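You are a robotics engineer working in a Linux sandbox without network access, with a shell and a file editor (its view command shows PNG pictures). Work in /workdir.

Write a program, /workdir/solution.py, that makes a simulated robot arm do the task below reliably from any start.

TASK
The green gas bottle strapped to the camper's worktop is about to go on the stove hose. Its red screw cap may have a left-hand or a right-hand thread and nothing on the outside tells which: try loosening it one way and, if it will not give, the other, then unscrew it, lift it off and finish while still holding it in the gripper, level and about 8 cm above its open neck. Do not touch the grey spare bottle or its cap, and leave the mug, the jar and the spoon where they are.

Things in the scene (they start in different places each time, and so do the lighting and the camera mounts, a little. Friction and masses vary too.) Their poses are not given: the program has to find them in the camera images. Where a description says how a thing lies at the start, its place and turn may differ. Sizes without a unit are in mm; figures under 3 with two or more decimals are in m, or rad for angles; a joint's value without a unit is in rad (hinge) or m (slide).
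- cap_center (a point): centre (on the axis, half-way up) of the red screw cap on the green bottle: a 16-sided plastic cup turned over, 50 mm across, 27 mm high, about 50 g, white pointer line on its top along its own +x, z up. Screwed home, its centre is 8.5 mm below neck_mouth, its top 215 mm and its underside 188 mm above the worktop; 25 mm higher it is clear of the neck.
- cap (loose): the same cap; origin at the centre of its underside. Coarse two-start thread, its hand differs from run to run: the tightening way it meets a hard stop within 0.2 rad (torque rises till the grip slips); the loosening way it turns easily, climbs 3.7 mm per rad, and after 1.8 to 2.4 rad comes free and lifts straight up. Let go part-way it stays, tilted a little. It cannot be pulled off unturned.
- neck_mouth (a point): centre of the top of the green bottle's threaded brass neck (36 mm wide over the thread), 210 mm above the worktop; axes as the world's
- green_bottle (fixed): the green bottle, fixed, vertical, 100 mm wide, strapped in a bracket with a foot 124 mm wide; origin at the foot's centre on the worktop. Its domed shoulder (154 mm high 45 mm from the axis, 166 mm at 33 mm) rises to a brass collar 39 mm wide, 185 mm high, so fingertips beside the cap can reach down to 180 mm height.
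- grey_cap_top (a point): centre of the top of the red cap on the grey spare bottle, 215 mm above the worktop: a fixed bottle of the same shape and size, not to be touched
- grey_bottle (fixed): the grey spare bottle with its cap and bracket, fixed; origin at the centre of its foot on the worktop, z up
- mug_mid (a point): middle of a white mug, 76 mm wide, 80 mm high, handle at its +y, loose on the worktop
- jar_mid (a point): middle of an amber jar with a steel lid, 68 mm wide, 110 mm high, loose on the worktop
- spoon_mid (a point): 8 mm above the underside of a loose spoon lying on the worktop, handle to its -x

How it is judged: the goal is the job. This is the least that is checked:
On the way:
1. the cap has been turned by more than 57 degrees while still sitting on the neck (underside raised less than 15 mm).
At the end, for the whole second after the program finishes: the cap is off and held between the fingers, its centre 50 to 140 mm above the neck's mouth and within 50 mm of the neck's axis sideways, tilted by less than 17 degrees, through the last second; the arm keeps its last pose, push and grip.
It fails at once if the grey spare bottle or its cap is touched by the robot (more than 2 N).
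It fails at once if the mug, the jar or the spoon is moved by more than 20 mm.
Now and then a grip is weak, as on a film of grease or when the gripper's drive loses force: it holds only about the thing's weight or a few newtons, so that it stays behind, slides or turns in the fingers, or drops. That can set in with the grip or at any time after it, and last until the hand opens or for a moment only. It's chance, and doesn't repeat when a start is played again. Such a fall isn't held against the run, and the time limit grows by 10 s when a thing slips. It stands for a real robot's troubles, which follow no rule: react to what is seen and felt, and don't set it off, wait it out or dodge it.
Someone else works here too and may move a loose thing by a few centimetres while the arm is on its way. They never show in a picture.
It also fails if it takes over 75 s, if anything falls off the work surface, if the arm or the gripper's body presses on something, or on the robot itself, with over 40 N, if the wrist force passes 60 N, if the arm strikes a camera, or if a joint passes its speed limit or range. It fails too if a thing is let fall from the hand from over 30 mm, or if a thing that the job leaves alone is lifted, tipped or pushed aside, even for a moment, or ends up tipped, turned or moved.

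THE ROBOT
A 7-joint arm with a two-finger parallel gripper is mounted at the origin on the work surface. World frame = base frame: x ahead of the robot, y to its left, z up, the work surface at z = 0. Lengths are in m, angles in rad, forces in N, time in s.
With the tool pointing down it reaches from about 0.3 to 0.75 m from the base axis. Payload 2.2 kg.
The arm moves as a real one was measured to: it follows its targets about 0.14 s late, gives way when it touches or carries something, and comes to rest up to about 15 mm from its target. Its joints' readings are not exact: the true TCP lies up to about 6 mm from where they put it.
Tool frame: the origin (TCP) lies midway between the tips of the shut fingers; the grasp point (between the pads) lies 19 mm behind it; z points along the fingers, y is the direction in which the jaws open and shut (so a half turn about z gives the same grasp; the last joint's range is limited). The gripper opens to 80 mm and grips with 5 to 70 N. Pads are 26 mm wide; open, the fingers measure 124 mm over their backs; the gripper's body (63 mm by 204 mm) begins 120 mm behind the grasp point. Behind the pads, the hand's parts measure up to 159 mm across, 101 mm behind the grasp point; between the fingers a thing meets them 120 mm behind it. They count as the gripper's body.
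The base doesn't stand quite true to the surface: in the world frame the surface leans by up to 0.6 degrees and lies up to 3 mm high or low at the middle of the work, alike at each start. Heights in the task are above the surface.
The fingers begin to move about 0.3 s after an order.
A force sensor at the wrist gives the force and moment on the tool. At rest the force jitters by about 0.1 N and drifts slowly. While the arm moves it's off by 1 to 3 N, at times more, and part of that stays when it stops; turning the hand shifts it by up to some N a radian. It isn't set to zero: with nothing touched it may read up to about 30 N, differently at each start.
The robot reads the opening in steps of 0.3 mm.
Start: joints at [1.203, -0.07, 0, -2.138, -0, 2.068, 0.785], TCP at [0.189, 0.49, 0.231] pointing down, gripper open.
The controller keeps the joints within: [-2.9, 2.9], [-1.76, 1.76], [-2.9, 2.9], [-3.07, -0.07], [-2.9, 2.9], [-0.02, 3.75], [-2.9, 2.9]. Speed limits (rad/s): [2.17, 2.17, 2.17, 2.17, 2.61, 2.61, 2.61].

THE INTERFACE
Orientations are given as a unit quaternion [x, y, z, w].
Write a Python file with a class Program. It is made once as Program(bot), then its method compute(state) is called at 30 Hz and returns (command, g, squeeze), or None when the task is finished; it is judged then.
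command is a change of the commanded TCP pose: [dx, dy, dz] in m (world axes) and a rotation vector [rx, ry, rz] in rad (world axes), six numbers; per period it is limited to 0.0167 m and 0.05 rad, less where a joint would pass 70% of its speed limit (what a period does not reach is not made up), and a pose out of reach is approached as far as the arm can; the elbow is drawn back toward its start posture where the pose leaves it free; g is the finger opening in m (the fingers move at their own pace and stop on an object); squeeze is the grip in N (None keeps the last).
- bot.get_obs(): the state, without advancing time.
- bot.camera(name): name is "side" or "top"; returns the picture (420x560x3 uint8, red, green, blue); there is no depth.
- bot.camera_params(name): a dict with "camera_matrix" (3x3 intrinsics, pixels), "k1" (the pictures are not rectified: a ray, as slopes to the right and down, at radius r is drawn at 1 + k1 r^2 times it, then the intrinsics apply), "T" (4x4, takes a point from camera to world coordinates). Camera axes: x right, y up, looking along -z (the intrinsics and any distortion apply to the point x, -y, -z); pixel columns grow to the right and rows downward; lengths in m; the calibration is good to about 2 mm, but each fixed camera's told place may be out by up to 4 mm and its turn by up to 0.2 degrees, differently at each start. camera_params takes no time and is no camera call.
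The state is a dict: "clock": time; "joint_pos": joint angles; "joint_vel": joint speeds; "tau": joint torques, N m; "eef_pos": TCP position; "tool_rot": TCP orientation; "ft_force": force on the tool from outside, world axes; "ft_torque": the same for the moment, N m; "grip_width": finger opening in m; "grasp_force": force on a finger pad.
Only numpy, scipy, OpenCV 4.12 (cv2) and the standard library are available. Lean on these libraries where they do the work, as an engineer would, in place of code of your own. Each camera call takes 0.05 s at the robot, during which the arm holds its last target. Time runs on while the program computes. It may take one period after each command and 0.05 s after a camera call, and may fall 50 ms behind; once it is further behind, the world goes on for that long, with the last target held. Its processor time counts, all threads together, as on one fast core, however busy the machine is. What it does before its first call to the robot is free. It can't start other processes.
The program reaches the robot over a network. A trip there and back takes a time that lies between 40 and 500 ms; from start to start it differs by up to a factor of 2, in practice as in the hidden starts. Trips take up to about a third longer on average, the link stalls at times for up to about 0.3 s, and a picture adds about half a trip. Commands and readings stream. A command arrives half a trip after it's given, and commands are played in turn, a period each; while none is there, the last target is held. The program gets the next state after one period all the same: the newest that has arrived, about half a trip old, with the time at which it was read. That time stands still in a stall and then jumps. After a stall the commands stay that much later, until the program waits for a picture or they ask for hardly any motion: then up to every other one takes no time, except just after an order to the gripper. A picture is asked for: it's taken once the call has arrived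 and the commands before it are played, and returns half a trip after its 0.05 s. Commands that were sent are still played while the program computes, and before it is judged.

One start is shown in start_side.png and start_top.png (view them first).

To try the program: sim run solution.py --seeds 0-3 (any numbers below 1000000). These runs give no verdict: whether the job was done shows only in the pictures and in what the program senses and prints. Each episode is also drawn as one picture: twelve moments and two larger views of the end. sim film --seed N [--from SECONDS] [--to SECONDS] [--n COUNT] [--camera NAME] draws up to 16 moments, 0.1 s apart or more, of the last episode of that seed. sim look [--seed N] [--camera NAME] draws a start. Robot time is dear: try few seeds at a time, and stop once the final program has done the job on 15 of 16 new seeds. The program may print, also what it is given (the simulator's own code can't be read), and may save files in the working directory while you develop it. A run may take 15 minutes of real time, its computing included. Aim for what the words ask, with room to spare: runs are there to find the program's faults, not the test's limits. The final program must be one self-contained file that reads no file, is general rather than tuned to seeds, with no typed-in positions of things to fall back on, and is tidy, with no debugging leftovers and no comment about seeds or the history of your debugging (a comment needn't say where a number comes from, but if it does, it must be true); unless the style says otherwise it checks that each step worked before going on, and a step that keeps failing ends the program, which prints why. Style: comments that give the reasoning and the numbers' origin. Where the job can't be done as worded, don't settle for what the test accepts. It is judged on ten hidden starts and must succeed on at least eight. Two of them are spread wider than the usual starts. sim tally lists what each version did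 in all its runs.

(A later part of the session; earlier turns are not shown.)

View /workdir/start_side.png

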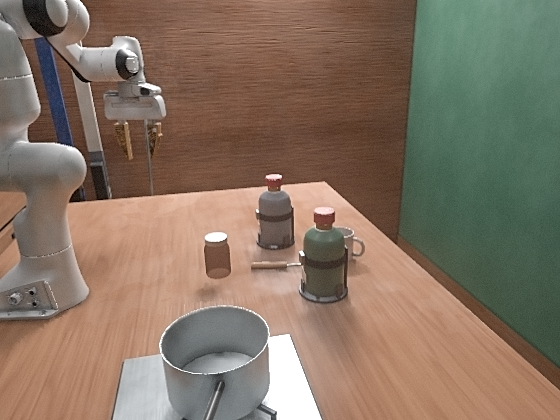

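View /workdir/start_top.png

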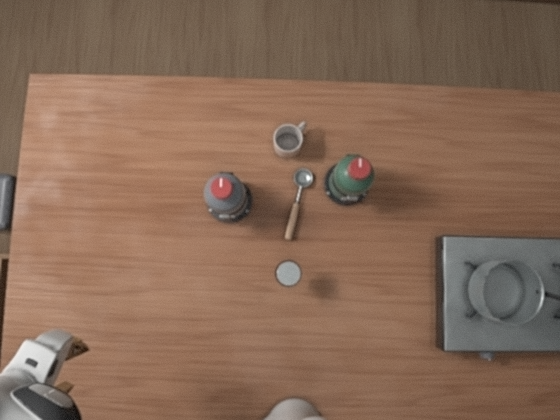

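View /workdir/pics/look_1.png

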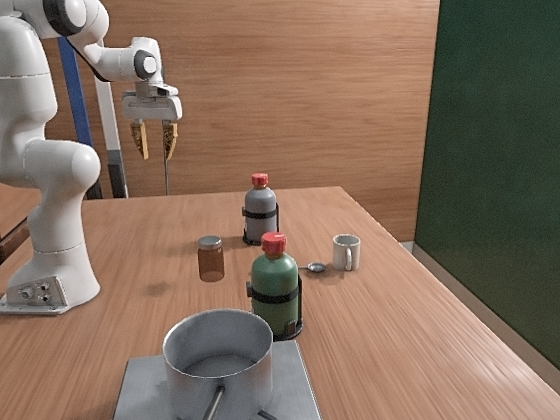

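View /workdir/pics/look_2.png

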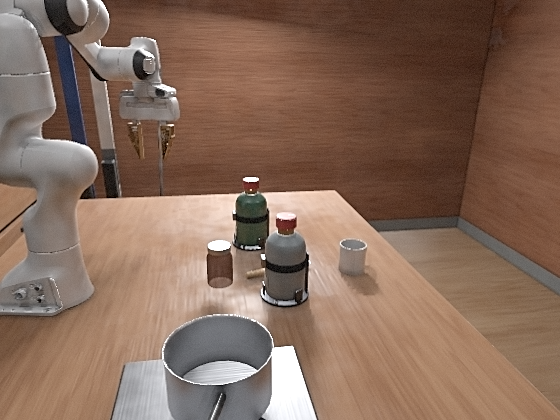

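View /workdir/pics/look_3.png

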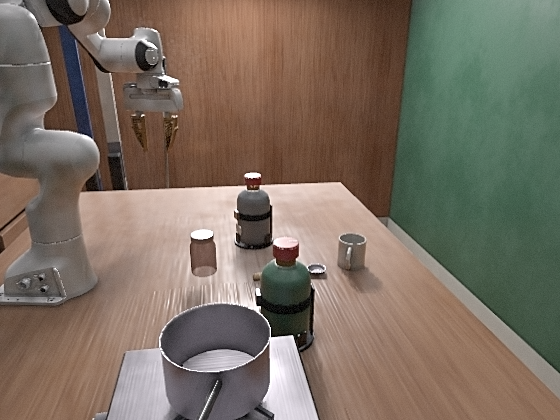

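```bash
cd /workdir; mkdir -p data; cat > cap.py <<'E'
import numpy as np, pickle, time, os
class Program:
    def __init__(s,bot):
        s.bot=bot
    def compute(s,st):
        b=s.bot
        d={'st':st}
        for c in('top','side'):
            d[c]=b.camera(c); d[c+'_p']=b.camera_params(c)
            print(b.get_obs()['clock'])
        n=len(os.listdir('data'))
        pickle.dump(d,open(f'data/c{n}.pkl','wb'))
        if n<2: print(st, d['top_p'], d['side_p'])
        return None
E
time sim run cap.py --seeds 0-7; ls data; for s in 4 5 6 7 8 9 10 11 12 13 14 15; do sim look --seed $s --camera top; done
```

```text
seed 0: ran (2.08 s)
  peaks (forces smoothed over 0.04 s; joint_speed as a share of its limit): {'wrist_N': 0.02, 'joint_speed': 0.0}
  printed:
    0.2833
    0.675
seed 1: ran (1.84 s)
  peaks (forces smoothed over 0.04 s; joint_speed as a share of its limit): {'wrist_N': 0.02, 'joint_speed': 0.0}
  printed:
    0.2
    0.4667
    {'clock': 0.0, 'joint_pos': array([ 1.20300027e+00, -6.93638972e-02, -9.34717339e-04, -2.13748742e+00,
            7.42663250e-08,  2.06790448e+00,  7.84999401e-01]), 'joint_vel': array([-7.02378153e-04,  4.00837850e-04,  8.74232189e-04,  1.20689729e-03,
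            8.60353947e-04,  5.03998617e-04,  7.51538077e-05]), 'tau': array([ 2.01137059e-01, -2.77143756e+01,  2.05648024e-01,  2.26627794e+01,
            5.72397303e-01,  2.41897379e+00, -2.42696065e-02]), 'eef_pos': array([0.18928188, 0.48987688, 0.23094674]), 'tool_rot': array([ 8.24751224e-01,  5.65495716e-01, -1.08675725e-04,  3.51998654e-05]), 'ft_force': array([ 0.57332896, -4.24429817, -1.8488796 ]), 'ft_torque': array([-0.04044771,  0.00297635, -0.04677983]), 'grasp_force': 0.0, 'grip_width': 0.080372} {'camera_matrix': array([[464.91093242,   0.        , 281.45639441],
           [  0.        , 464.91093242, 200.95675479],
           [  0.        ,   0.        ,   1.        ]]), 'k1': -0.0764473401012034, 'T': array([[ 0.01399096,  0.98762232, -0.15622553,  0.40176173],
           [-0.99958589,  0.01774393,  0.02265399,  0.07505911],
           [ 0.02514564,  0.15584388,  0.98746158,  1.26958766],
           [ 0.        ,  0.        ,  0.        ,  1.        ]])} {'camera_matrix': array([[419.18698594,   0.        , 284.41238264],
           [  0.        , 419.18698594, 212.95476761],
           [  0.        ,   0.        ,   1.        ]]), 'k1': -0.014189439367958075, 'T': array([[ 0.98504529,  0.06099134, -0.1611392 ,  0.37752822],
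           [-0.17228125,  0.33658468, -0.92575911, -1.00123932],
           [-0.0022263 ,  0.93967591,  0.34205882,  0.54918575],
           [ 0.        ,  0.        ,  0.        ,  1.        ]])}
seed 2: ran (2.16 s)
  peaks (forces smoothed over 0.04 s; joint_speed as a share of its limit): {'wrist_N': 0.02, 'joint_speed': 0.0}
  printed:
    0.3
    0.7333
    {'clock': 0.0, 'joint_pos': array([ 1.20300211e+00, -6.93638503e-02, -9.33835445e-04, -2.13748619e+00,
           -1.41755530e-06,  2.06790558e+00,  7.85000315e-01]), 'joint_vel': array([ 3.97686274e-04,  6.97974502e-04,  5.16457080e-04,  1.97066946e-05,
            7.68419928e-04,  1.24005035e-04, -1.55052742e-04]), 'tau': array([  0.19854372, -27.72999168,   0.18022059,  22.6423416 ,
             0.56190317,   2.41359423,  -0.04240559]), 'eef_pos': array([0.18928118, 0.48987808, 0.23094739]), 'tool_rot': array([ 8.24750511e-01,  5.65496757e-01, -1.07343205e-04,  3.51184317e-05]), 'ft_force': array([-0.17752582, -1.48175869, -6.18217273]), 'ft_torque': array([ 0.05568503,  0.09072198, -0.02555055]), 'grasp_force': 0.0, 'grip_width': 0.080372} {'camera_matrix': array([[464.91093242,   0.        , 281.45639441],
           [  0.        , 464.91093242, 200.95675479],
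           [  0.        ,   0.        ,   1.        ]]), 'k1': -0.0764473401012034, 'T': array([[ 0.00278832,  0.98878604, -0.14931304,  0.3978321 ],
           [-0.99945943, -0.00213562, -0.03280677,  0.04735954],
           [-0.03275775,  0.1493238 ,  0.98824558,  1.26851047],
           [ 0.        ,  0.        ,  0.        ,  1.        ]])} {'camera_matrix': array([[419.18698594,   0.        , 284.41238264],
           [  0.        , 419.18698594, 212.95476761],
           [  0.        ,   0.        ,   1.        ]]), 'k1': -0.014189439367958075, 'T': array([[ 0.98206059,  0.03701555, -0.18489685,  0.36193874],
           [-0.18647804,  0.33614667, -0.92316377, -0.99158118],
           [ 0.02798105,  0.94108196,  0.33701899,  0.55690807],
           [ 0.        ,  0.        ,  0.        ,  1.        ]])}
seed 3: ran (2.16 s)
  peaks (forces smoothed over 0.04 s; joint_speed as a share of its limit): {'wrist_N': 0.02, 'joint_speed': 0.0}
  printed:
    0.3083
    0.7333
seed 4: ran (1.97 s)
  peaks (forces smoothed over 0.04 s; joint_speed as a share of its limit): {'wrist_N': 0.02, 'joint_speed': 0.0}
  printed:
    0.25
    0.5833
seed 5: ran (2.07 s)
  peaks (forces smoothed over 0.04 s; joint_speed as a share of its limit): {'wrist_N': 0.02, 'joint_speed': 0.0}
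  printed:
    0.2667
    0.6583
seed 6: ran (2.16 s)
  peaks (forces smoothed over 0.04 s; joint_speed as a share of its limit): {'wrist_N': 0.02, 'joint_speed': 0.0}
  printed:
    0.3
    0.7333
seed 7: ran (1.87 s)
  peaks (forces smoothed over 0.04 s; joint_speed as a share of its limit): {'wrist_N': 0.02, 'joint_speed': 0.0}
  printed:
    0.2167
    0.5
8 run
c0.pkl
c1.pkl
c2.pkl
c3.pkl
c4.pkl
c5.pkl
c6.pkl
c7.pkl
picture: /workdir/pics/look_4.png
picture: /workdir/pics/look_5.png
picture: /workdir/pics/look_6.png
picture: /workdir/pics/look_7.png
picture: /workdir/pics/look_8.png
picture: /workdir/pics/look_9.png
picture: /workdir/pics/look_10.png
picture: /workdir/pics/look_11.png
picture: /workdir/pics/look_12.png
picture: /workdir/pics/look_13.png
picture: /workdir/pics/look_14.png
picture: /workdir/pics/look_15.png

real	0m8.027s
user	0m0.023s
sys	0m0.012s
```

```bash
cd /workdir; cat > m.py <<'E'
import cv2,numpy as np,pickle
ims=[cv2.imread(f'pics/look_{i}.png') for i in range(4,16)]
cv2.imwrite('m.png',np.vstack([np.hstack(ims[i*3:i*3+3]) for i in range(4)]))
E
python3 m.py
```

View /workdir/m.png

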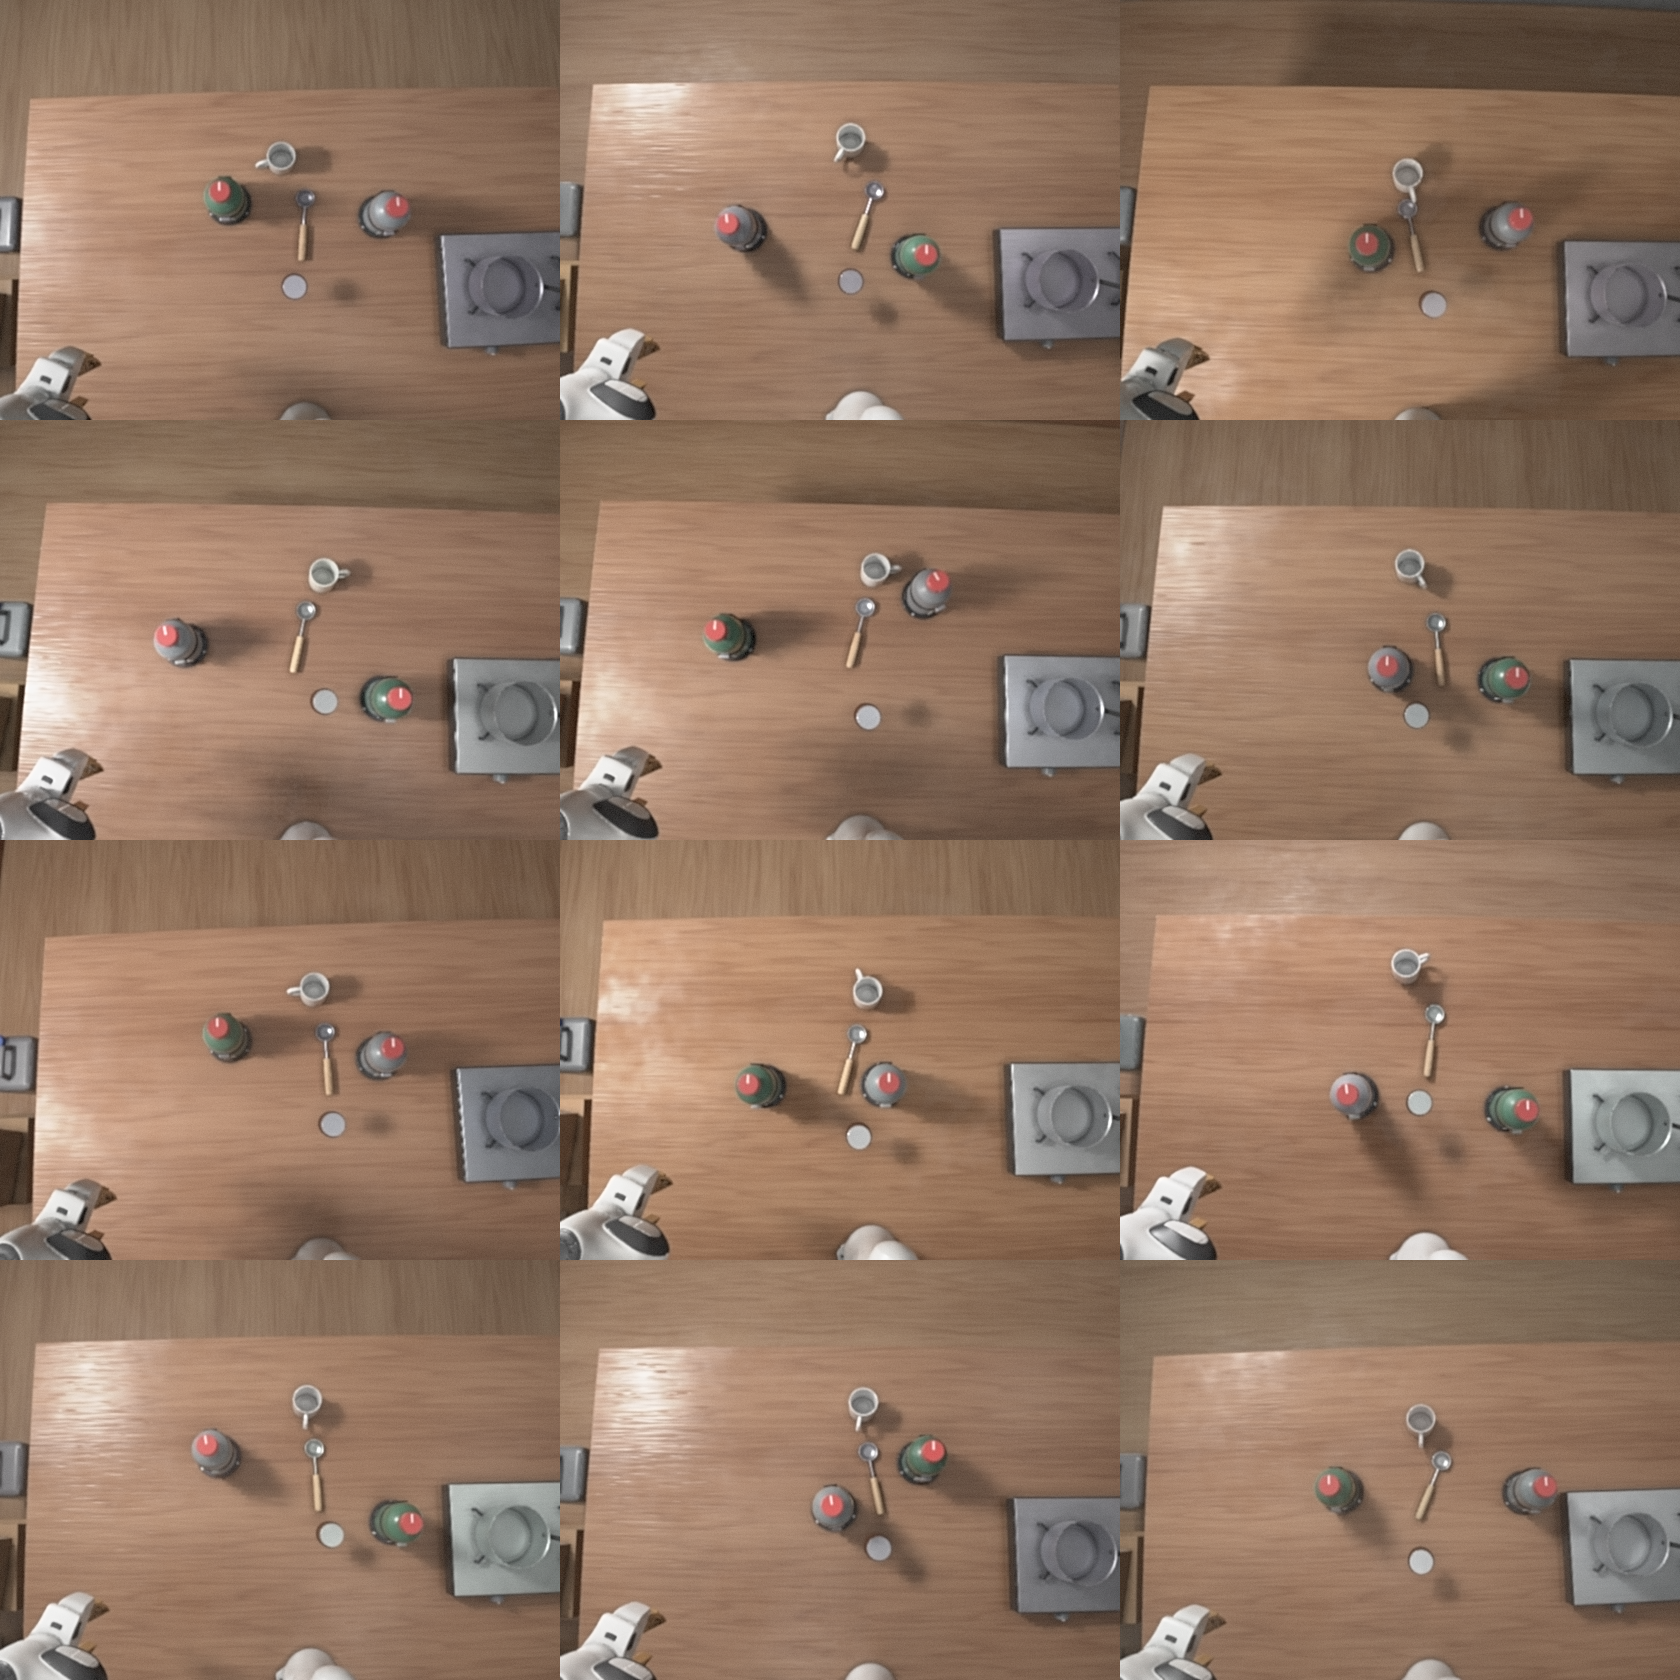

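```bash
cd /workdir; cat > p.py <<'E'
import cv2,numpy as np,pickle
def proj(p,P):
    T=np.array(p['T']);K=np.array(p['camera_matrix'])
    c=(np.atleast_2d(P)-T[:3,3])@T[:3,:3]
    s=np.c_[c[:,0],-c[:,1]]/-c[:,2:]
    s=s*(1+p['k1']*(s**2).sum(1,keepdims=True))
    return s*K[0,0]+K[:2,2]
def back(p,uv,z):
    T=np.array(p['T']);K=np.array(p['camera_matrix'])
    s=cv2.undistortPoints(np.array(uv,float).reshape(-1,1,2),K,np.array([p['k1'],0,0,0]))[:,0]
    d=np.c_[s[:,0],-s[:,1],-np.ones(len(s))]@T[:3,:3].T
    return T[:3,3]+d*((z-T[2,3])/d[:,2:])
rows=[]
for i in range(8):
    d=pickle.load(open(f'data/c{i}.pkl','rb'))
    im=d['top'];f=im.astype(float)
    red=(f[...,0]-f[...,1]-1.0*np.abs(f[...,1]-f[...,2]))/(f[...,0]+10)
    m=(red>0.3).astype(np.uint8)
    n,l,st,c=cv2.connectedComponentsWithStats(m)
    row=[]
    for k in range(1,n):
        if st[k,4]<40: continue
        P=back(d['top_p'],c[k],.213)[0]
        print(i,st[k,4],P.round(4),im[l==k].mean(0).round(),np.percentile(red[l==k],50).round(2),np.percentile(red[m==0],99.5).round(2))
        for cam in('top','side'):
            u=proj(d[cam+'_p'],P)[0].astype(int)
            cr=cv2.resize(d[cam][u[1]-25:u[1]+25,u[0]-25:u[0]+25],None,fx=4,fy=4,interpolation=cv2.INTER_NEAREST)
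            a=np.linspace(0,6.28,24)
            for z in(.215,.188):
              for q in proj(d[cam+'_p'],np.c_[P[0]+.025*np.cos(a),P[1]+.025*np.sin(a),a*0+z]):
                cv2.circle(cr,tuple(((q-u+25.5)*4).astype(int).tolist()),1,(0,255,255) if z>.2 else (0,0,255))
            row.append(cr)
    rows.append(np.hstack(row[:4]))
cv2.imwrite('m.png',np.hstack([np.vstack(rows[:4]),np.vstack(rows[4:])])[...,::-1])
E
python3 p.py
```

View /workdir/m.png

```text
0 324 [ 0.5445 -0.077   0.213 ] [158.  85.  84.] 0.44 0.09
0 285 [0.4973 0.2522 0.213 ] [172.  96.  93.] 0.41 0.09
1 353 [0.5123 0.2639 0.213 ] [198. 106. 105.] 0.45 0.11
1 331 [ 0.4852 -0.2169  0.213 ] [190.  98.  94.] 0.45 0.11
2 313 [ 0.5035 -0.281   0.213 ] [172.  92.  89.] 0.44 0.07
2 310 [0.4868 0.1965 0.213 ] [192. 107. 106.] 0.43 0.07
3 306 [0.6202 0.2648 0.213 ] [183.  97.  95.] 0.44 0.11
3 340 [ 0.5677 -0.1772  0.213 ] [168.  90.  89.] 0.45 0.11
4 279 [0.609  0.1934 0.213 ] [182.  96.  94.] 0.45 0.09
4 327 [ 0.5611 -0.2234  0.213 ] [166.  89.  88.] 0.45 0.09
5 325 [0.5061 0.3179 0.213 ] [196. 109. 108.] 0.43 0.09
5 298 [ 0.4315 -0.1465  0.213 ] [185.  97.  95.] 0.45 0.09
6 354 [ 0.5417 -0.2225  0.213 ] [161.  88.  85.] 0.43 0.07
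6 274 [0.4786 0.1282 0.213 ] [151.  83.  78.] 0.41 0.07
7 326 [0.5246 0.3401 0.213 ] [212. 120. 120.] 0.43 0.1
7 366 [ 0.3962 -0.1976  0.213 ] [201. 108. 107.] 0.45 0.1
```

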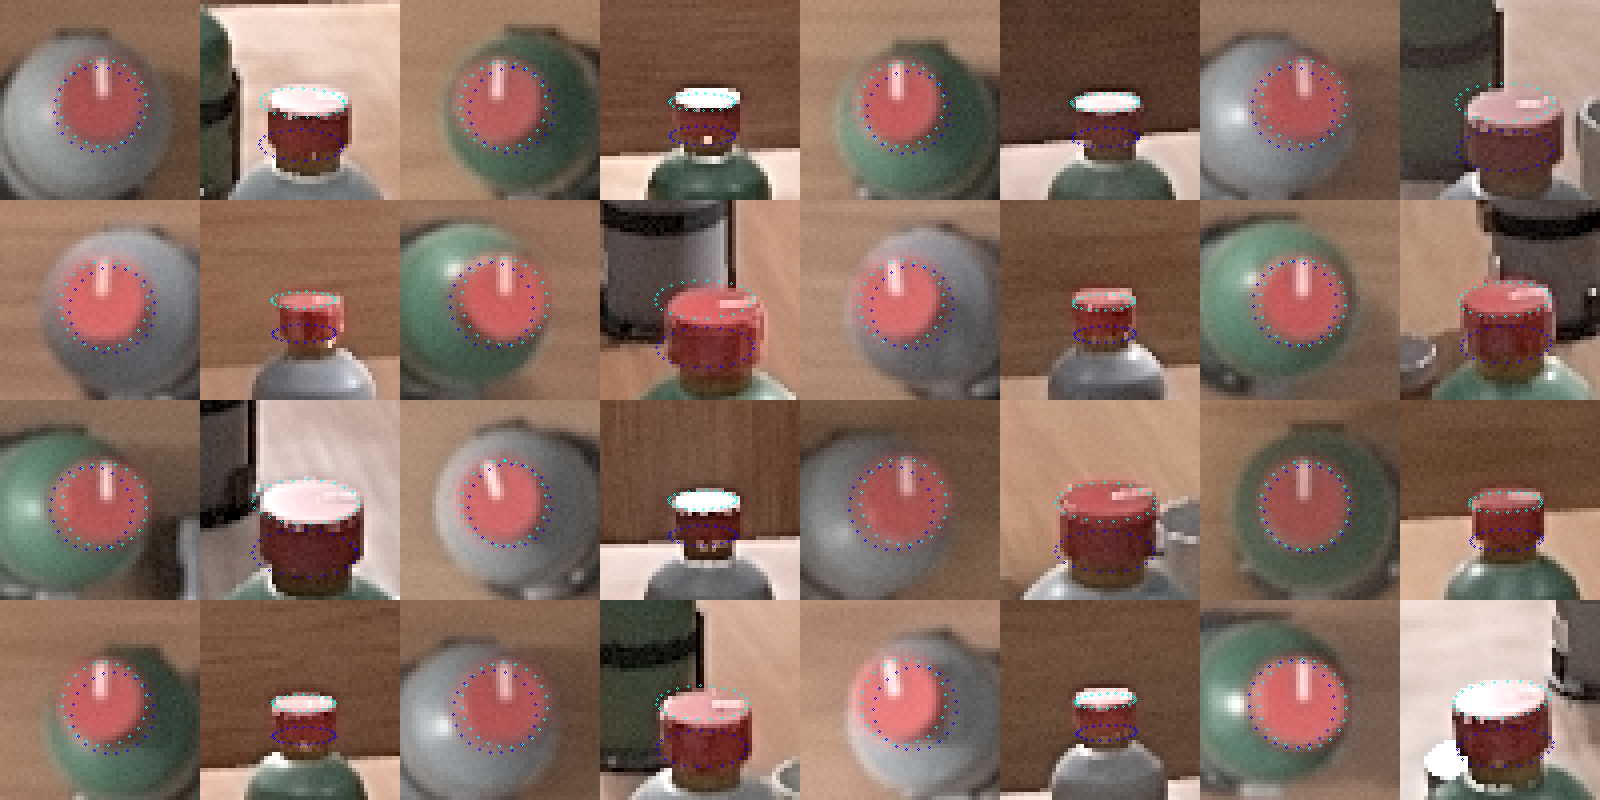

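```bash
cd /workdir; cat > exp.py <<'E'
import numpy as np, cv2, pickle, os
from scipy.spatial.transform import Rotation as Rot
def proj(p,P):
    T=np.array(p['T']);K=np.array(p['camera_matrix'])
    c=(np.atleast_2d(P)-T[:3,3])@T[:3,:3]
    s=np.c_[c[:,0],-c[:,1]]/-c[:,2:]
    s=s*(1+p['k1']*(s**2).sum(1,keepdims=True))
    return s*K[0,0]+K[:2,2]
def back(p,uv,z):
    T=np.array(p['T']);K=np.array(p['camera_matrix'])
    s=cv2.undistortPoints(np.array(uv,float).reshape(-1,1,2),K,np.array([p['k1'],0,0,0]))[:,0]
    d=np.c_[s[:,0],-s[:,1],-np.ones(len(s))]@T[:3,:3].T
    return T[:3,3]+d*((z-T[2,3])/d[:,2:])
def down(y): return Rot.from_euler('z',y)*Rot.from_euler('x',np.pi)
class Program:
    def __init__(s,bot):
        s.bot=bot; s.gen=s.run(); s.g=.08; s.sq=30; s.log=[]; s.tag=0; s.c=None; s.ims=[]
    def compute(s,st):
        s.st=st
        if s.c is None:
            s.c=st['eef_pos'].copy(); s.R=Rot.from_quat(st['tool_rot']); s.sc=s.c.copy(); s.sR=s.R
            s.yaw=s.R.as_euler('ZYX')[0]
        try: next(s.gen)
        except StopIteration:
            pickle.dump((s.log,s.ims,s.cap),open(f'data/e{len(os.listdir("data"))}.pkl','wb')); return None
        R=down(s.yaw)
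        d=np.r_[s.c-s.sc,(R*s.sR.inv()).as_rotvec()]; s.sc=s.c.copy(); s.sR=R
        s.log.append(dict(st,c=s.c.copy(),yaw=s.yaw,tag=s.tag))
        return d,s.g,s.sq
    def wait(s,t):
        for _ in range(int(t*30)): yield
    def mv(s,d,dy,T):
        n=int(T*30);c=s.c.copy();y=s.yaw
        for i in range(1,n+1):
            u=.5-.5*np.cos(np.pi*i/n); s.c=c+u*np.array(d); s.yaw=y+u*dy; yield
    def run(s):
        im=s.bot.camera('top');p=s.bot.camera_params('top');f=im.astype(float)
        red=(f[...,0]-f[...,1]-np.abs(f[...,1]-f[...,2]))/(f[...,0]+10)
        cs=[]
        for c in cv2.findContours((red>.27).astype(np.uint8),cv2.RETR_EXTERNAL,cv2.CHAIN_APPROX_NONE)[0]:
            m=cv2.moments(cv2.convexHull(c))
            if m['m00']<150: continue
            P=back(p,[m['m10']/m['m00'],m['m01']/m['m00']],.21)[0]
            a=np.linspace(0,6.28,32);u=proj(p,np.c_[P[0]+.04*np.cos(a),P[1]+.04*np.sin(a),a*0+.16]).round().astype(int)
            v=f[u[:,1],u[:,0]];cs.append((np.median((v[:,1]-v[:,0])/v.sum(1)),P))
        print(cs);P=max(cs,key=lambda x:x[0])[1];s.cap=P
        yield from s.mv([0,0,.07],0,.7)
        t=np.r_[P[:2],.30]
        yield from s.mv(t-s.c,np.arctan2(P[1],P[0])+.785-s.yaw,3)
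        t[2]=.235
        yield from s.mv(t-s.c,0,.8)
        for k in range(2):
            yield from s.wait(1); s.tag+=1
            print(t-s.st['eef_pos'])
            yield from s.mv(t-s.st['eef_pos'],0,.4)
        yield from s.wait(1);s.tag+=1
        yield from s.mv([0,0,-.048],0,1.2)
        yield from s.wait(1);s.tag+=1
        s.g=0
        yield from s.wait(2);s.tag+=1
        for ax in np.eye(3):
            for k in(1,-2,1):
                yield from s.mv(ax*.004*k,0,.4); yield from s.wait(.4)
        s.tag+=1
        t0=s.st['ft_torque'][2]
        for sg,n in((1,50),(-1,100)):
            y0=s.yaw
            for i in range(n):
                s.yaw+=sg*.01; yield
                if -(s.st['ft_torque'][2]-t0)*sg>.6: break
            yield from s.wait(.6);s.tag+=1
        s.ims=[s.bot.camera('side'),s.bot.camera('top')]
E
cat > pl.py <<'E'
import pickle,sys,numpy as np
from scipy.spatial.transform import Rotation as Rot
import matplotlib; matplotlib.use('Agg'); import matplotlib.pyplot as plt
E
python3 pl.py; sim run exp.py --seeds 1-2; ls data
```

```text
seed 1: ran (27.2 s)
  peaks (forces smoothed over 0.04 s; joint_speed as a share of its limit): {'wrist_N': 7.69, 'joint_speed': 0.29}
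  printed:
    [(np.float64(0.06284158319556549), array([ 0.48669938, -0.21779876,  0.21      ])), (np.float64(-0.007590132827324478), array([0.51401083, 0.26431698, 0.21      ]))]
    [ 2.02636910e-03  2.73443402e-04 -4.65440103e-07]
    [ 0.00137958 -0.00086185 -0.00100095]
seed 2: ran (27.65 s)
  peaks (forces smoothed over 0.04 s; joint_speed as a share of its limit): {'wrist_N': 6.18, 'joint_speed': 0.16}
  printed:
    [(np.float64(0.05543735224586288), array([0.49884665, 0.25346709, 0.21      ])), (np.float64(-0.001176470588235294), array([ 0.54607442, -0.07761945,  0.21      ]))]
    [-0.00063936  0.00246386  0.00205699]
    [5.74691551e-04 9.06930890e-05 2.24019241e-03]
seed 1 drawn, picture: /workdir/pics/film_10_1.png
seed 2 drawn, picture: /workdir/pics/film_10_2.png
2 run
c0.pkl
c1.pkl
c2.pkl
c3.pkl
c4.pkl
c5.pkl
c6.pkl
c7.pkl
e8.pkl
e9.pkl
Traceback (most recent call last):
  File "/workdir/pl.py", line 3, in <module>
    import matplotlib; matplotlib.use('Agg'); import matplotlib.pyplot as plt
    ^^^^^^^^^^^^^^^^^
ModuleNotFoundError: No module named 'matplotlib'
```

```bash
cd /workdir; cat > pl.py <<'E'
import pickle,sys,numpy as np,cv2
from scipy.spatial.transform import Rotation as Rot
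def plot(fn,t0=0,t1=1e9,W=1500,H=150):
    L=pickle.load(open(fn,'rb'))[0]; L=[l for l in L if t0<=l['clock']<=t1]
    A=lambda k:np.array([l[k] for l in L]); t=A('clock')
    R=Rot.from_quat(A('tool_rot')); yaw=np.unwrap(R.as_euler('ZYX')[:,0]); z=R.as_matrix()[:,:,2]
    P=A('eef_pos')
    S=[('pos-pos_end mm',np.clip((P-np.median(P,0))*1e3,-25,25)),('cmd-pos mm',np.clip((A('c')-P)*1e3,-20,20)),('yaw,cmd,q7',np.c_[yaw,A('yaw'),A('joint_pos')[:,6]]),('tilt deg',z[:,:2]*57.3),('F',A('ft_force')-A('ft_force')[0]),('M',A('ft_torque')-A('ft_torque')[0]),('width',np.clip(A('grip_width')*1e3,47,53)[:,None]),('gf',A('grasp_force')[:,None])]
    out=[]
    for n,Y in S:
        im=np.full((H,W,3),255,np.uint8);lo,hi=Y.min(),Y.max()+1e-6
        X=lambda v:((v-t[0])/(t[-1]-t[0])*(W-60)+55).astype(int)
        for s in np.arange(np.ceil(t[0]),t[-1]): cv2.line(im,(int(X(s)),0),(int(X(s)),H),(225,225,225)); cv2.putText(im,str(int(s)),(int(X(s)),H-2),0,.35,(90,90,90))
        for v in np.linspace(lo,hi,5):
            y=int(H-10-(v-lo)/(hi-lo)*(H-20)); cv2.line(im,(55,y),(W,y),(225,225,225)); cv2.putText(im,f'{v:.2f}',(0,y+4),0,.4,(0,0,0))
        for k in range(Y.shape[1]):
            cv2.polylines(im,[np.c_[X(t),(H-10-(Y[:,k]-lo)/(hi-lo)*(H-20))].astype(np.int32)],False,[(0,0,255),(0,160,0),(255,0,0)][k],1,cv2.LINE_AA)
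        cv2.putText(im,n,(60,14),0,.5,(0,0,0)); im[-1]=0; out.append(im)
    cv2.imwrite('m.png',np.vstack(out))
if __name__=='__main__': plot(sys.argv[1],*map(float,sys.argv[2:]))
E
python3 pl.py data/e8.pkl 4; cp m.png m1.png; python3 pl.py data/e9.pkl 4
```

View /workdir/m1.png

View /workdir/m.png

View /workdir/pics/film_10_1.png

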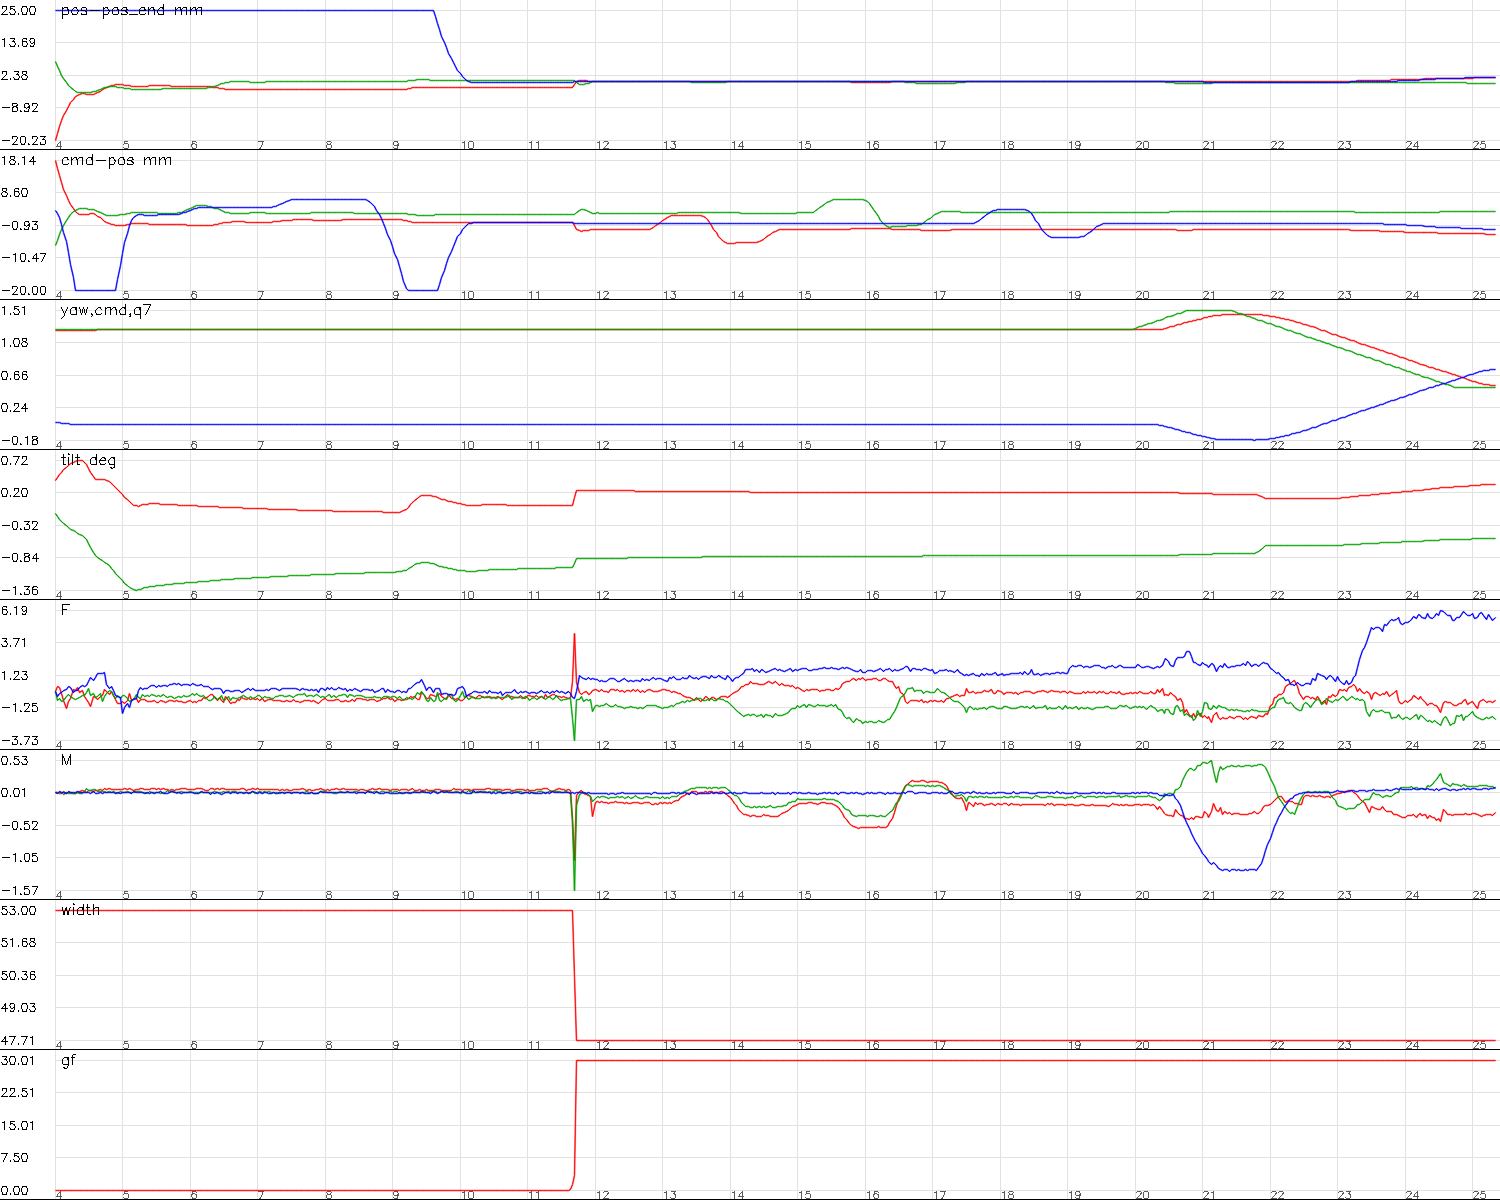

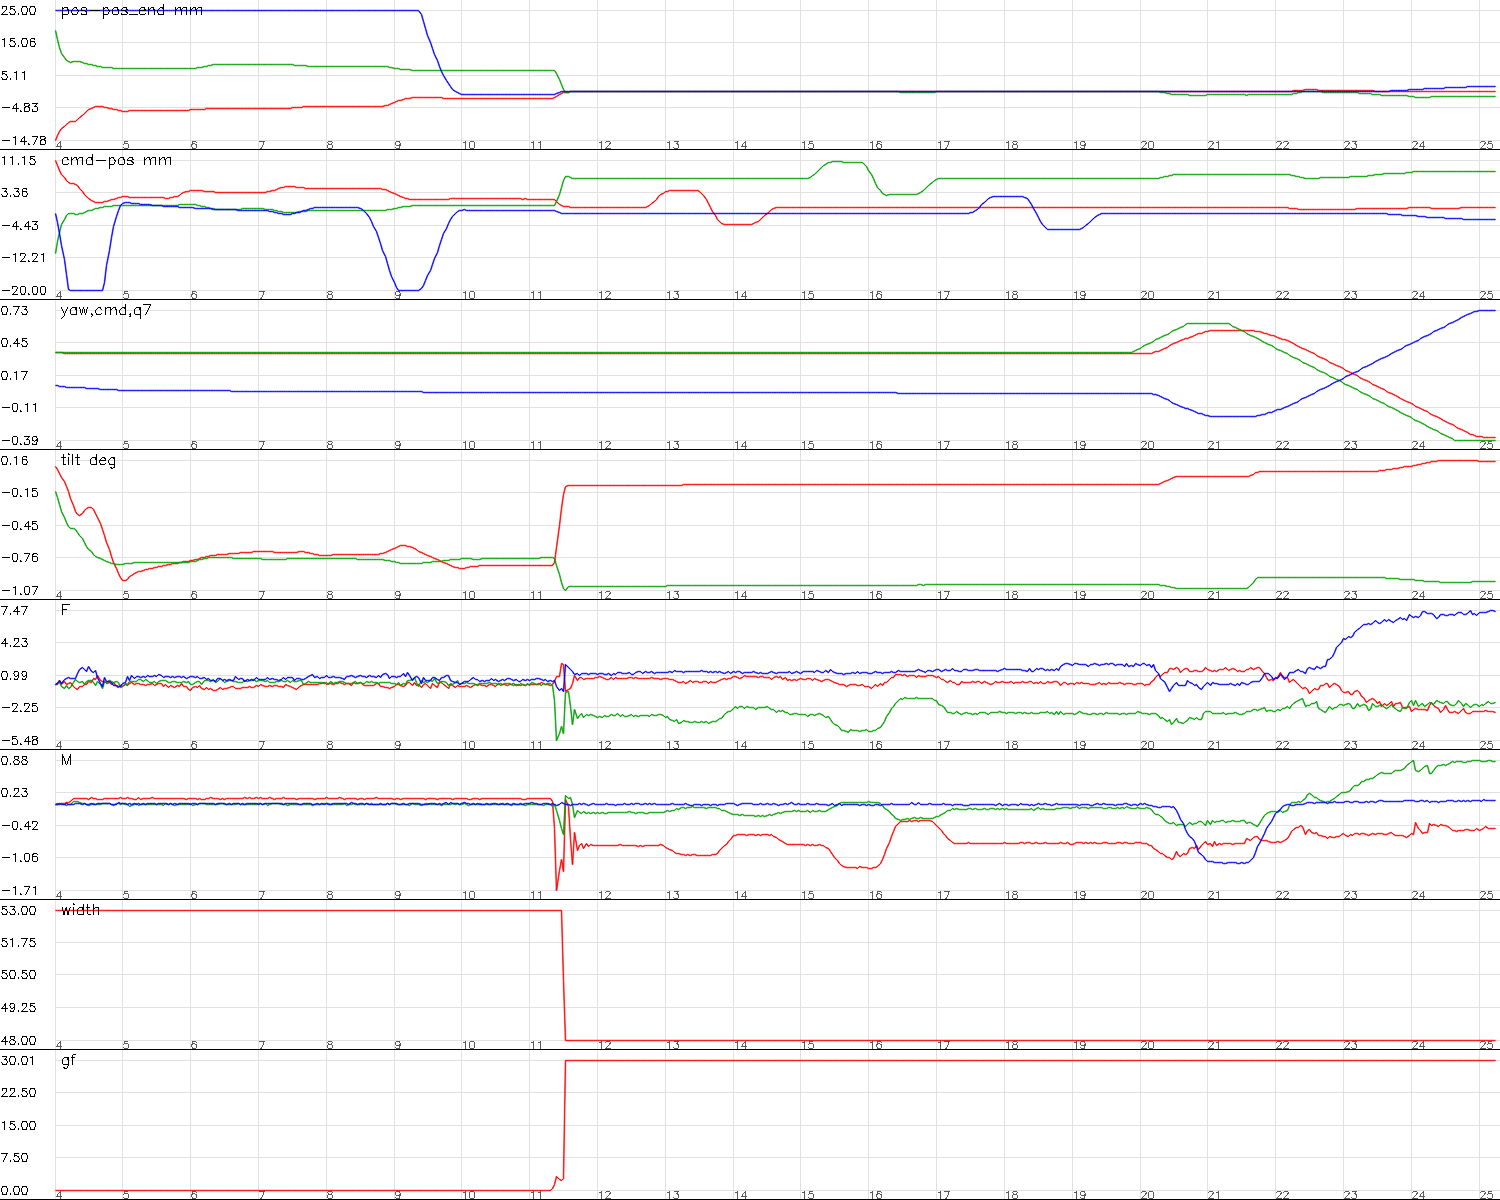

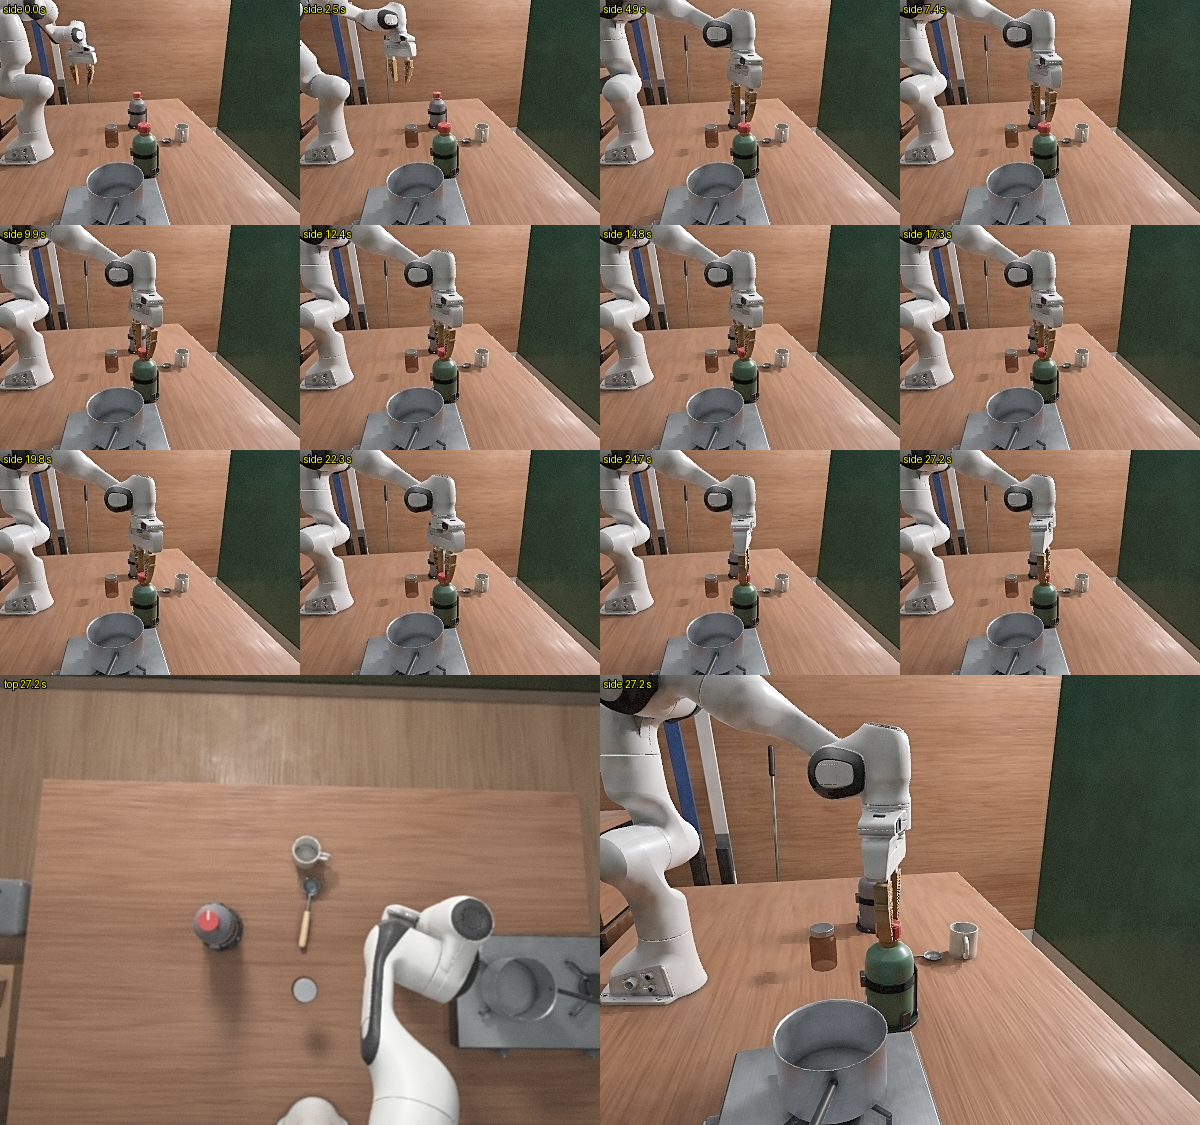

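```bash
cd /workdir; cat > solution.py <<'E'
"""Unscrew the green gas bottle's cap and hold it above the open neck."""
import cv2
import numpy as np
from scipy.spatial.transform import Rotation

RATE = 30.0
CAP_WIDTH = 0.050
CAP_HEIGHT = 0.027
CAP_TOP = 0.215
NECK_MOUTH = 0.210
CLIMB = 0.0037
OPEN = 0.080
SQUEEZE = 40.0
GRIP_Z = 0.187
HOVER_Z = 0.245
TRAVEL_Z = 0.300
UP = np.array([0.0, 0.0, 1.0])


class Failure(Exception):
    pass


def pointing_down(yaw):
    return Rotation.from_euler("xz", [np.pi, yaw])


def wrap(angle):
    return (angle + np.pi) % (2 * np.pi) - np.pi


class View:
    def __init__(self, bot, name):
        self.rgb = bot.camera(name).astype(np.float32)
        params = bot.camera_params(name)
        self.K = np.array(params["camera_matrix"], float)
        self.dist = np.array([params["k1"], 0.0, 0.0, 0.0])
        T = np.array(params["T"], float)
        self.origin = T[:3, 3]
        self.R = T[:3, :3] * [1, -1, -1]

    def project(self, points):
        local = (np.atleast_2d(points) - self.origin) @ self.R
        return cv2.projectPoints(local, np.zeros(3), np.zeros(3), self.K, self.dist)[0][:, 0]

    def on_plane(self, pixels, z):
        slopes = cv2.undistortPoints(np.reshape(pixels, (-1, 1, 2)).astype(float), self.K, self.dist)[:, 0]
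        rays = np.c_[slopes, np.ones(len(slopes))] @ self.R.T
        return self.origin + rays * (z - self.origin[2]) / rays[:, 2:]

    def colours(self, points):
        u, v = np.round(self.project(points)).astype(int).T
        height, width = self.rgb.shape[:2]
        return self.rgb[np.clip(v, 0, height - 1), np.clip(u, 0, width - 1)]

    def red_outlines(self):
        r, g, b = np.moveaxis(self.rgb, 2, 0)
        mask = (r - g - np.abs(g - b)) / (r + 10) > 0.27
        contours = cv2.findContours(mask.astype(np.uint8), cv2.RETR_EXTERNAL, cv2.CHAIN_APPROX_SIMPLE)[0]
        hulls = [cv2.convexHull(c) for c in contours]
        return [h for h in hulls if cv2.contourArea(h) > 40]


def centroid(outline):
    m = cv2.moments(outline)
    return m["m10"] / m["m00"], m["m01"] / m["m00"]


def find_bottles(top):
    angles = np.linspace(0, 2 * np.pi, 32, endpoint=False)
    ring = np.c_[0.04 * np.cos(angles), 0.04 * np.sin(angles), np.full(32, 0.16)]
    found = []
    for outline in top.red_outlines():
        area = cv2.contourArea(top.on_plane(outline, CAP_TOP)[:, :2].astype(np.float32))
        if 0.5 < area / (np.pi * CAP_WIDTH ** 2 / 4) < 1.6:
            xy = top.on_plane(centroid(outline), CAP_TOP - 0.005)[0, :2]
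            rgb = top.colours(ring + np.r_[xy, 0])
            found.append((np.median((rgb[:, 1] - rgb[:, 0]) / (rgb.sum(1) + 1)), xy))
    found.sort(key=lambda f: -f[0])
    if len(found) < 2 or found[0][0] - found[1][0] < 0.02:
        return None
    return found[0][1], found[1][1]


class Program:
    def __init__(self, bot):
        self.bot = bot
        self.steps = self.run()
        self.state = None
        self.opening = OPEN

    def compute(self, state):
        if self.state is None:
            self.goal = np.array(state["eef_pos"], float)
            self.goal_yaw = Rotation.from_quat(state["tool_rot"]).as_euler("ZYX")[0]
            self.yaw = self.goal_yaw
            self.sent = self.goal.copy()
            self.sent_rot = Rotation.from_quat(state["tool_rot"])
        self.state = state
        self.pos = np.array(state["eef_pos"], float)
        self.yaw += wrap(Rotation.from_quat(state["tool_rot"]).as_euler("ZYX")[0] - self.yaw)
        try:
            next(self.steps)
        except StopIteration:
            return None
        except Failure as why:
            print(f"Giving up: {why}.")
            return None
        rot = pointing_down(self.goal_yaw)
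        command = np.r_[self.goal - self.sent, (rot * self.sent_rot.inv()).as_rotvec()]
        self.sent, self.sent_rot = self.goal.copy(), rot
        return command, self.opening, SQUEEZE

    @property
    def now(self):
        return self.state["clock"]

    def say(self, text):
        print(f"{self.now:5.1f} s: {text}")

    def holding(self):
        return 0.043 < self.state["grip_width"] < 0.056

    def wait(self, seconds):
        end = self.now + seconds
        while self.now < end:
            yield

    def settle(self):
        yield from self.wait(self.lag)
        for _ in range(10):
            pos, yaw = self.pos, self.yaw
            yield from self.wait(0.1)
            if np.linalg.norm(self.pos - pos) < 0.0005 and abs(self.yaw - yaw) < 0.01:
                return

    def glide(self, goal, yaw=None, speed=0.3, until=None):
        start, start_yaw = self.goal.copy(), self.goal_yaw
        turn = 0.0 if yaw is None else yaw - start_yaw
        seconds = max(np.linalg.norm(goal - start) / speed, abs(turn) / 0.9, 0.4)
        count = int(np.ceil(seconds * RATE))
        for i in range(1, count + 1):
            if until and until():
                return False
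            share = 0.5 - 0.5 * np.cos(np.pi * i / count)
            self.goal = start + share * (goal - start)
            self.goal_yaw = start_yaw + share * turn
            yield
        return True

    def trim(self, target, tolerance=0.003):
        yield from self.settle()
        for _ in range(2):
            error = target - self.pos
            if np.abs(error).max() < tolerance:
                break
            yield from self.glide(self.goal + error)
            yield from self.settle()

    def yaw_at_wrist(self, angle, xy):
        return np.arctan2(xy[1], xy[0]) + np.pi / 4 - angle

    def travel(self, xy, yaw):
        if self.goal[2] < TRAVEL_Z - 0.02:
            yield from self.glide(np.r_[self.goal[:2], TRAVEL_Z], speed=0.12)
        yield from self.glide(np.r_[xy, TRAVEL_Z], yaw)

    def descend(self, target):
        yield from self.glide(np.r_[self.goal[:2], target[2] + 0.055], speed=0.12)
        yield from self.trim(target + 0.055 * UP, 0.004)
        rest = self.state["ft_force"][2]
        touched = lambda: self.state["ft_force"][2] - rest > 7.0
        yield from self.glide(self.goal - (self.pos[2] - target[2]) * UP, speed=0.05, until=touched)
        yield from self.settle()
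        if touched() or self.pos[2] > target[2] + 0.012:
            return False
        if np.abs(target - self.pos).max() > 0.004:
            yield from self.trim(target, 0.004)
        return True

    def grip(self):
        before = self.pos
        self.rest_torque = self.state["ft_torque"][2]
        self.opening = 0.0
        end = self.now + self.lag + 1.5
        while self.now < end and self.state["grip_width"] > 0.056:
            yield
        yield from self.wait(0.25)
        if not self.holding():
            return False
        jaw = np.array([-np.sin(self.yaw), np.cos(self.yaw)])
        self.cap_xy = self.cap_xy + jaw * (jaw @ (self.pos[:2] - self.cap_xy))
        yield from self.glide(self.goal + np.r_[jaw * (jaw @ (self.pos - before)[:2]), 0])
        return True

    def release(self):
        self.opening = OPEN
        end = self.now + self.lag + 2.0
        while self.state["grip_width"] < OPEN - 0.005:
            if self.now > end:
                raise Failure("the fingers do not open")
            yield

    def blocked(self, way):
        return -way * (self.state["ft_torque"][2] - self.rest_torque) > 0.45

    def try_way(self, way):
        start, start_goal = self.yaw, self.goal_yaw
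        end = self.now + 6.0
        while way * (self.yaw - start) < 0.3:
            if self.blocked(way):
                yield from self.glide(self.goal, start_goal)
                yield from self.wait(self.lag)
                return False
            if self.now > end:
                raise Failure("the wrist does not turn")
            if way * ((self.goal_yaw - start_goal) - (self.yaw - start)) < 0.09:
                self.goal_yaw += way * 0.3 / RATE
            yield
        return True

    def unscrew(self, way):
        z0, yaw0, goal0, goal_yaw0 = self.pos[2], self.yaw, self.goal.copy(), self.goal_yaw
        pull = 0.020
        yield from self.glide(goal0 + pull * UP)
        room = 2.75 + way * self.state["joint_pos"][6]
        asked, result, end = 0.0, "stuck", np.inf
        while self.now < end:
            turned = way * (self.yaw - yaw0)
            if not self.holding():
                result = "lost"
                break
            if self.blocked(way):
                result = "blocked"
                break
            if self.pos[2] - z0 > CLIMB * turned + 0.006:
                result = "rose"
                break
            if asked < min(room, 3.0):
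                asked += min(0.15 + asked * 2, 0.7) / RATE
                end = self.now + self.lag + 0.5
            self.goal_yaw = goal_yaw0 + way * asked
            self.goal = goal0 + (pull + CLIMB * asked) * UP
            yield
        self.say(f"{result} turned {turned:.2f} rise {self.pos[2]-z0:.4f}")
        return result

    def run(self):
        top = View(self.bot, "top")
        self.lag = self.bot.get_obs()["clock"] - self.now + 0.15
        bottles = find_bottles(top)
        self.neck_xy, self.grey_xy = bottles
        self.cap_xy = self.neck_xy.copy()
        yield from self.travel(self.cap_xy, self.yaw_at_wrist(0, self.cap_xy))
        ok = yield from self.descend(np.r_[self.cap_xy, GRIP_Z])
        ok2 = yield from self.grip()
        self.say(f"{ok} {ok2} {self.cap_xy - self.neck_xy}")
        way = 1 if (yield from self.try_way(1)) else -1
        self.say(f"way {way}")
        yield from self.release()
        yield from self.glide(self.goal, self.yaw_at_wrist(way * np.pi / 2, self.cap_xy))
        yield from self.trim(np.r_[self.cap_xy, GRIP_Z])
        ok2 = yield from self.grip()
        self.say(f"{ok2} {self.cap_xy - self.neck_xy}")
        z0 = self.pos[2]
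        result = yield from self.unscrew(way)
        if result == "rose":
            yield from self.glide(np.r_[self.goal[:2], z0 + 0.095], speed=0.06)
            yield from self.settle()
        self.say(f"end {self.holding()} {self.pos[2]-z0}")
E
cat > wrap.txt <<'E'

import pickle as _p, os as _o
_P=Program
class Program(_P):
    def compute(s,st):
        if not hasattr(s,'_log'): s._log=[]; s._ims=[]
        r=_P.compute(s,st)
        s._log.append(dict(st,c=s.goal.copy(),yaw=s.goal_yaw))
        if r is None:
            fn='data/r_%03d_%03d.pkl'%(abs(s.neck_xy[0])*1e3,abs(s.neck_xy[1])*1e3)
            _p.dump((s._log,_IMS),open(fn,'wb')); print(fn)
        return r
_IMS=[]
_vi=View.__init__
def _ni(s,bot,name):
    _vi(s,bot,name); _IMS.append((name,s.rgb.astype(np.uint8),s.K,s.dist,s.origin,s.R))
View.__init__=_ni
E
cat solution.py wrap.txt > dev.py; sim run dev.py --seeds 0-3
```

```text
seed 0: ran (25.72 s)
  peaks (forces smoothed over 0.04 s; joint_speed as a share of its limit): {'wrist_N': 7.2, 'joint_speed': 0.52}
  printed:
      9.5 s: True True [ 0.00162581 -0.00062792]
     11.8 s: way 1
     18.9 s: True [ 0.00131709 -0.00142234]
     22.5 s: rose turned 1.68 rise 0.0134
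     24.2 s: end True 0.08644292254667377
    data/r_622_265.pkl
seed 1: ran (20.22 s)
  peaks (forces smoothed over 0.04 s; joint_speed as a share of its limit): {'wrist_N': 10.76, 'joint_speed': 0.53}
  printed:
      7.3 s: True True [ 0.00284598 -0.0077005 ]
      8.8 s: way -1
     13.3 s: True [ 0.00198896 -0.00800943]
     17.2 s: rose turned 1.93 rise 0.0146
     18.8 s: end True 0.08634012476641112
    data/r_486_217.pkl
seed 2: ran (21.09 s)
  peaks (forces smoothed over 0.04 s; joint_speed as a share of its limit): {'wrist_N': 6.69, 'joint_speed': 0.53}
  printed:
      6.4 s: True True [ 0.00214021 -0.00071812]
      8.1 s: way -1
     13.9 s: True [ 0.00207884 -0.000898  ]
     17.8 s: rose turned 1.91 rise 0.0134
     19.5 s: end True 0.08597581886785327
    data/r_498_253.pkl
seed 3: ran (26.01 s)
  peaks (forces smoothed over 0.04 s; joint_speed as a share of its limit): {'wrist_N': 7.53, 'joint_speed': 0.53}
  printed:
     10.8 s: True True [ 5.41561658e-05 -1.95300832e-04]
     12.7 s: way 1
     18.9 s: True [ 0.00022451 -0.00014413]
     22.7 s: rose turned 1.83 rise 0.0131
     24.4 s: end True 0.08639977914323138
    data/r_505_281.pkl
seed 0 drawn, picture: /workdir/pics/film_14_0.png
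seed 1 drawn, picture: /workdir/pics/film_14_1.png
seed 2 drawn, picture: /workdir/pics/film_14_2.png
seed 3 drawn, picture: /workdir/pics/film_14_3.png
4 run
```

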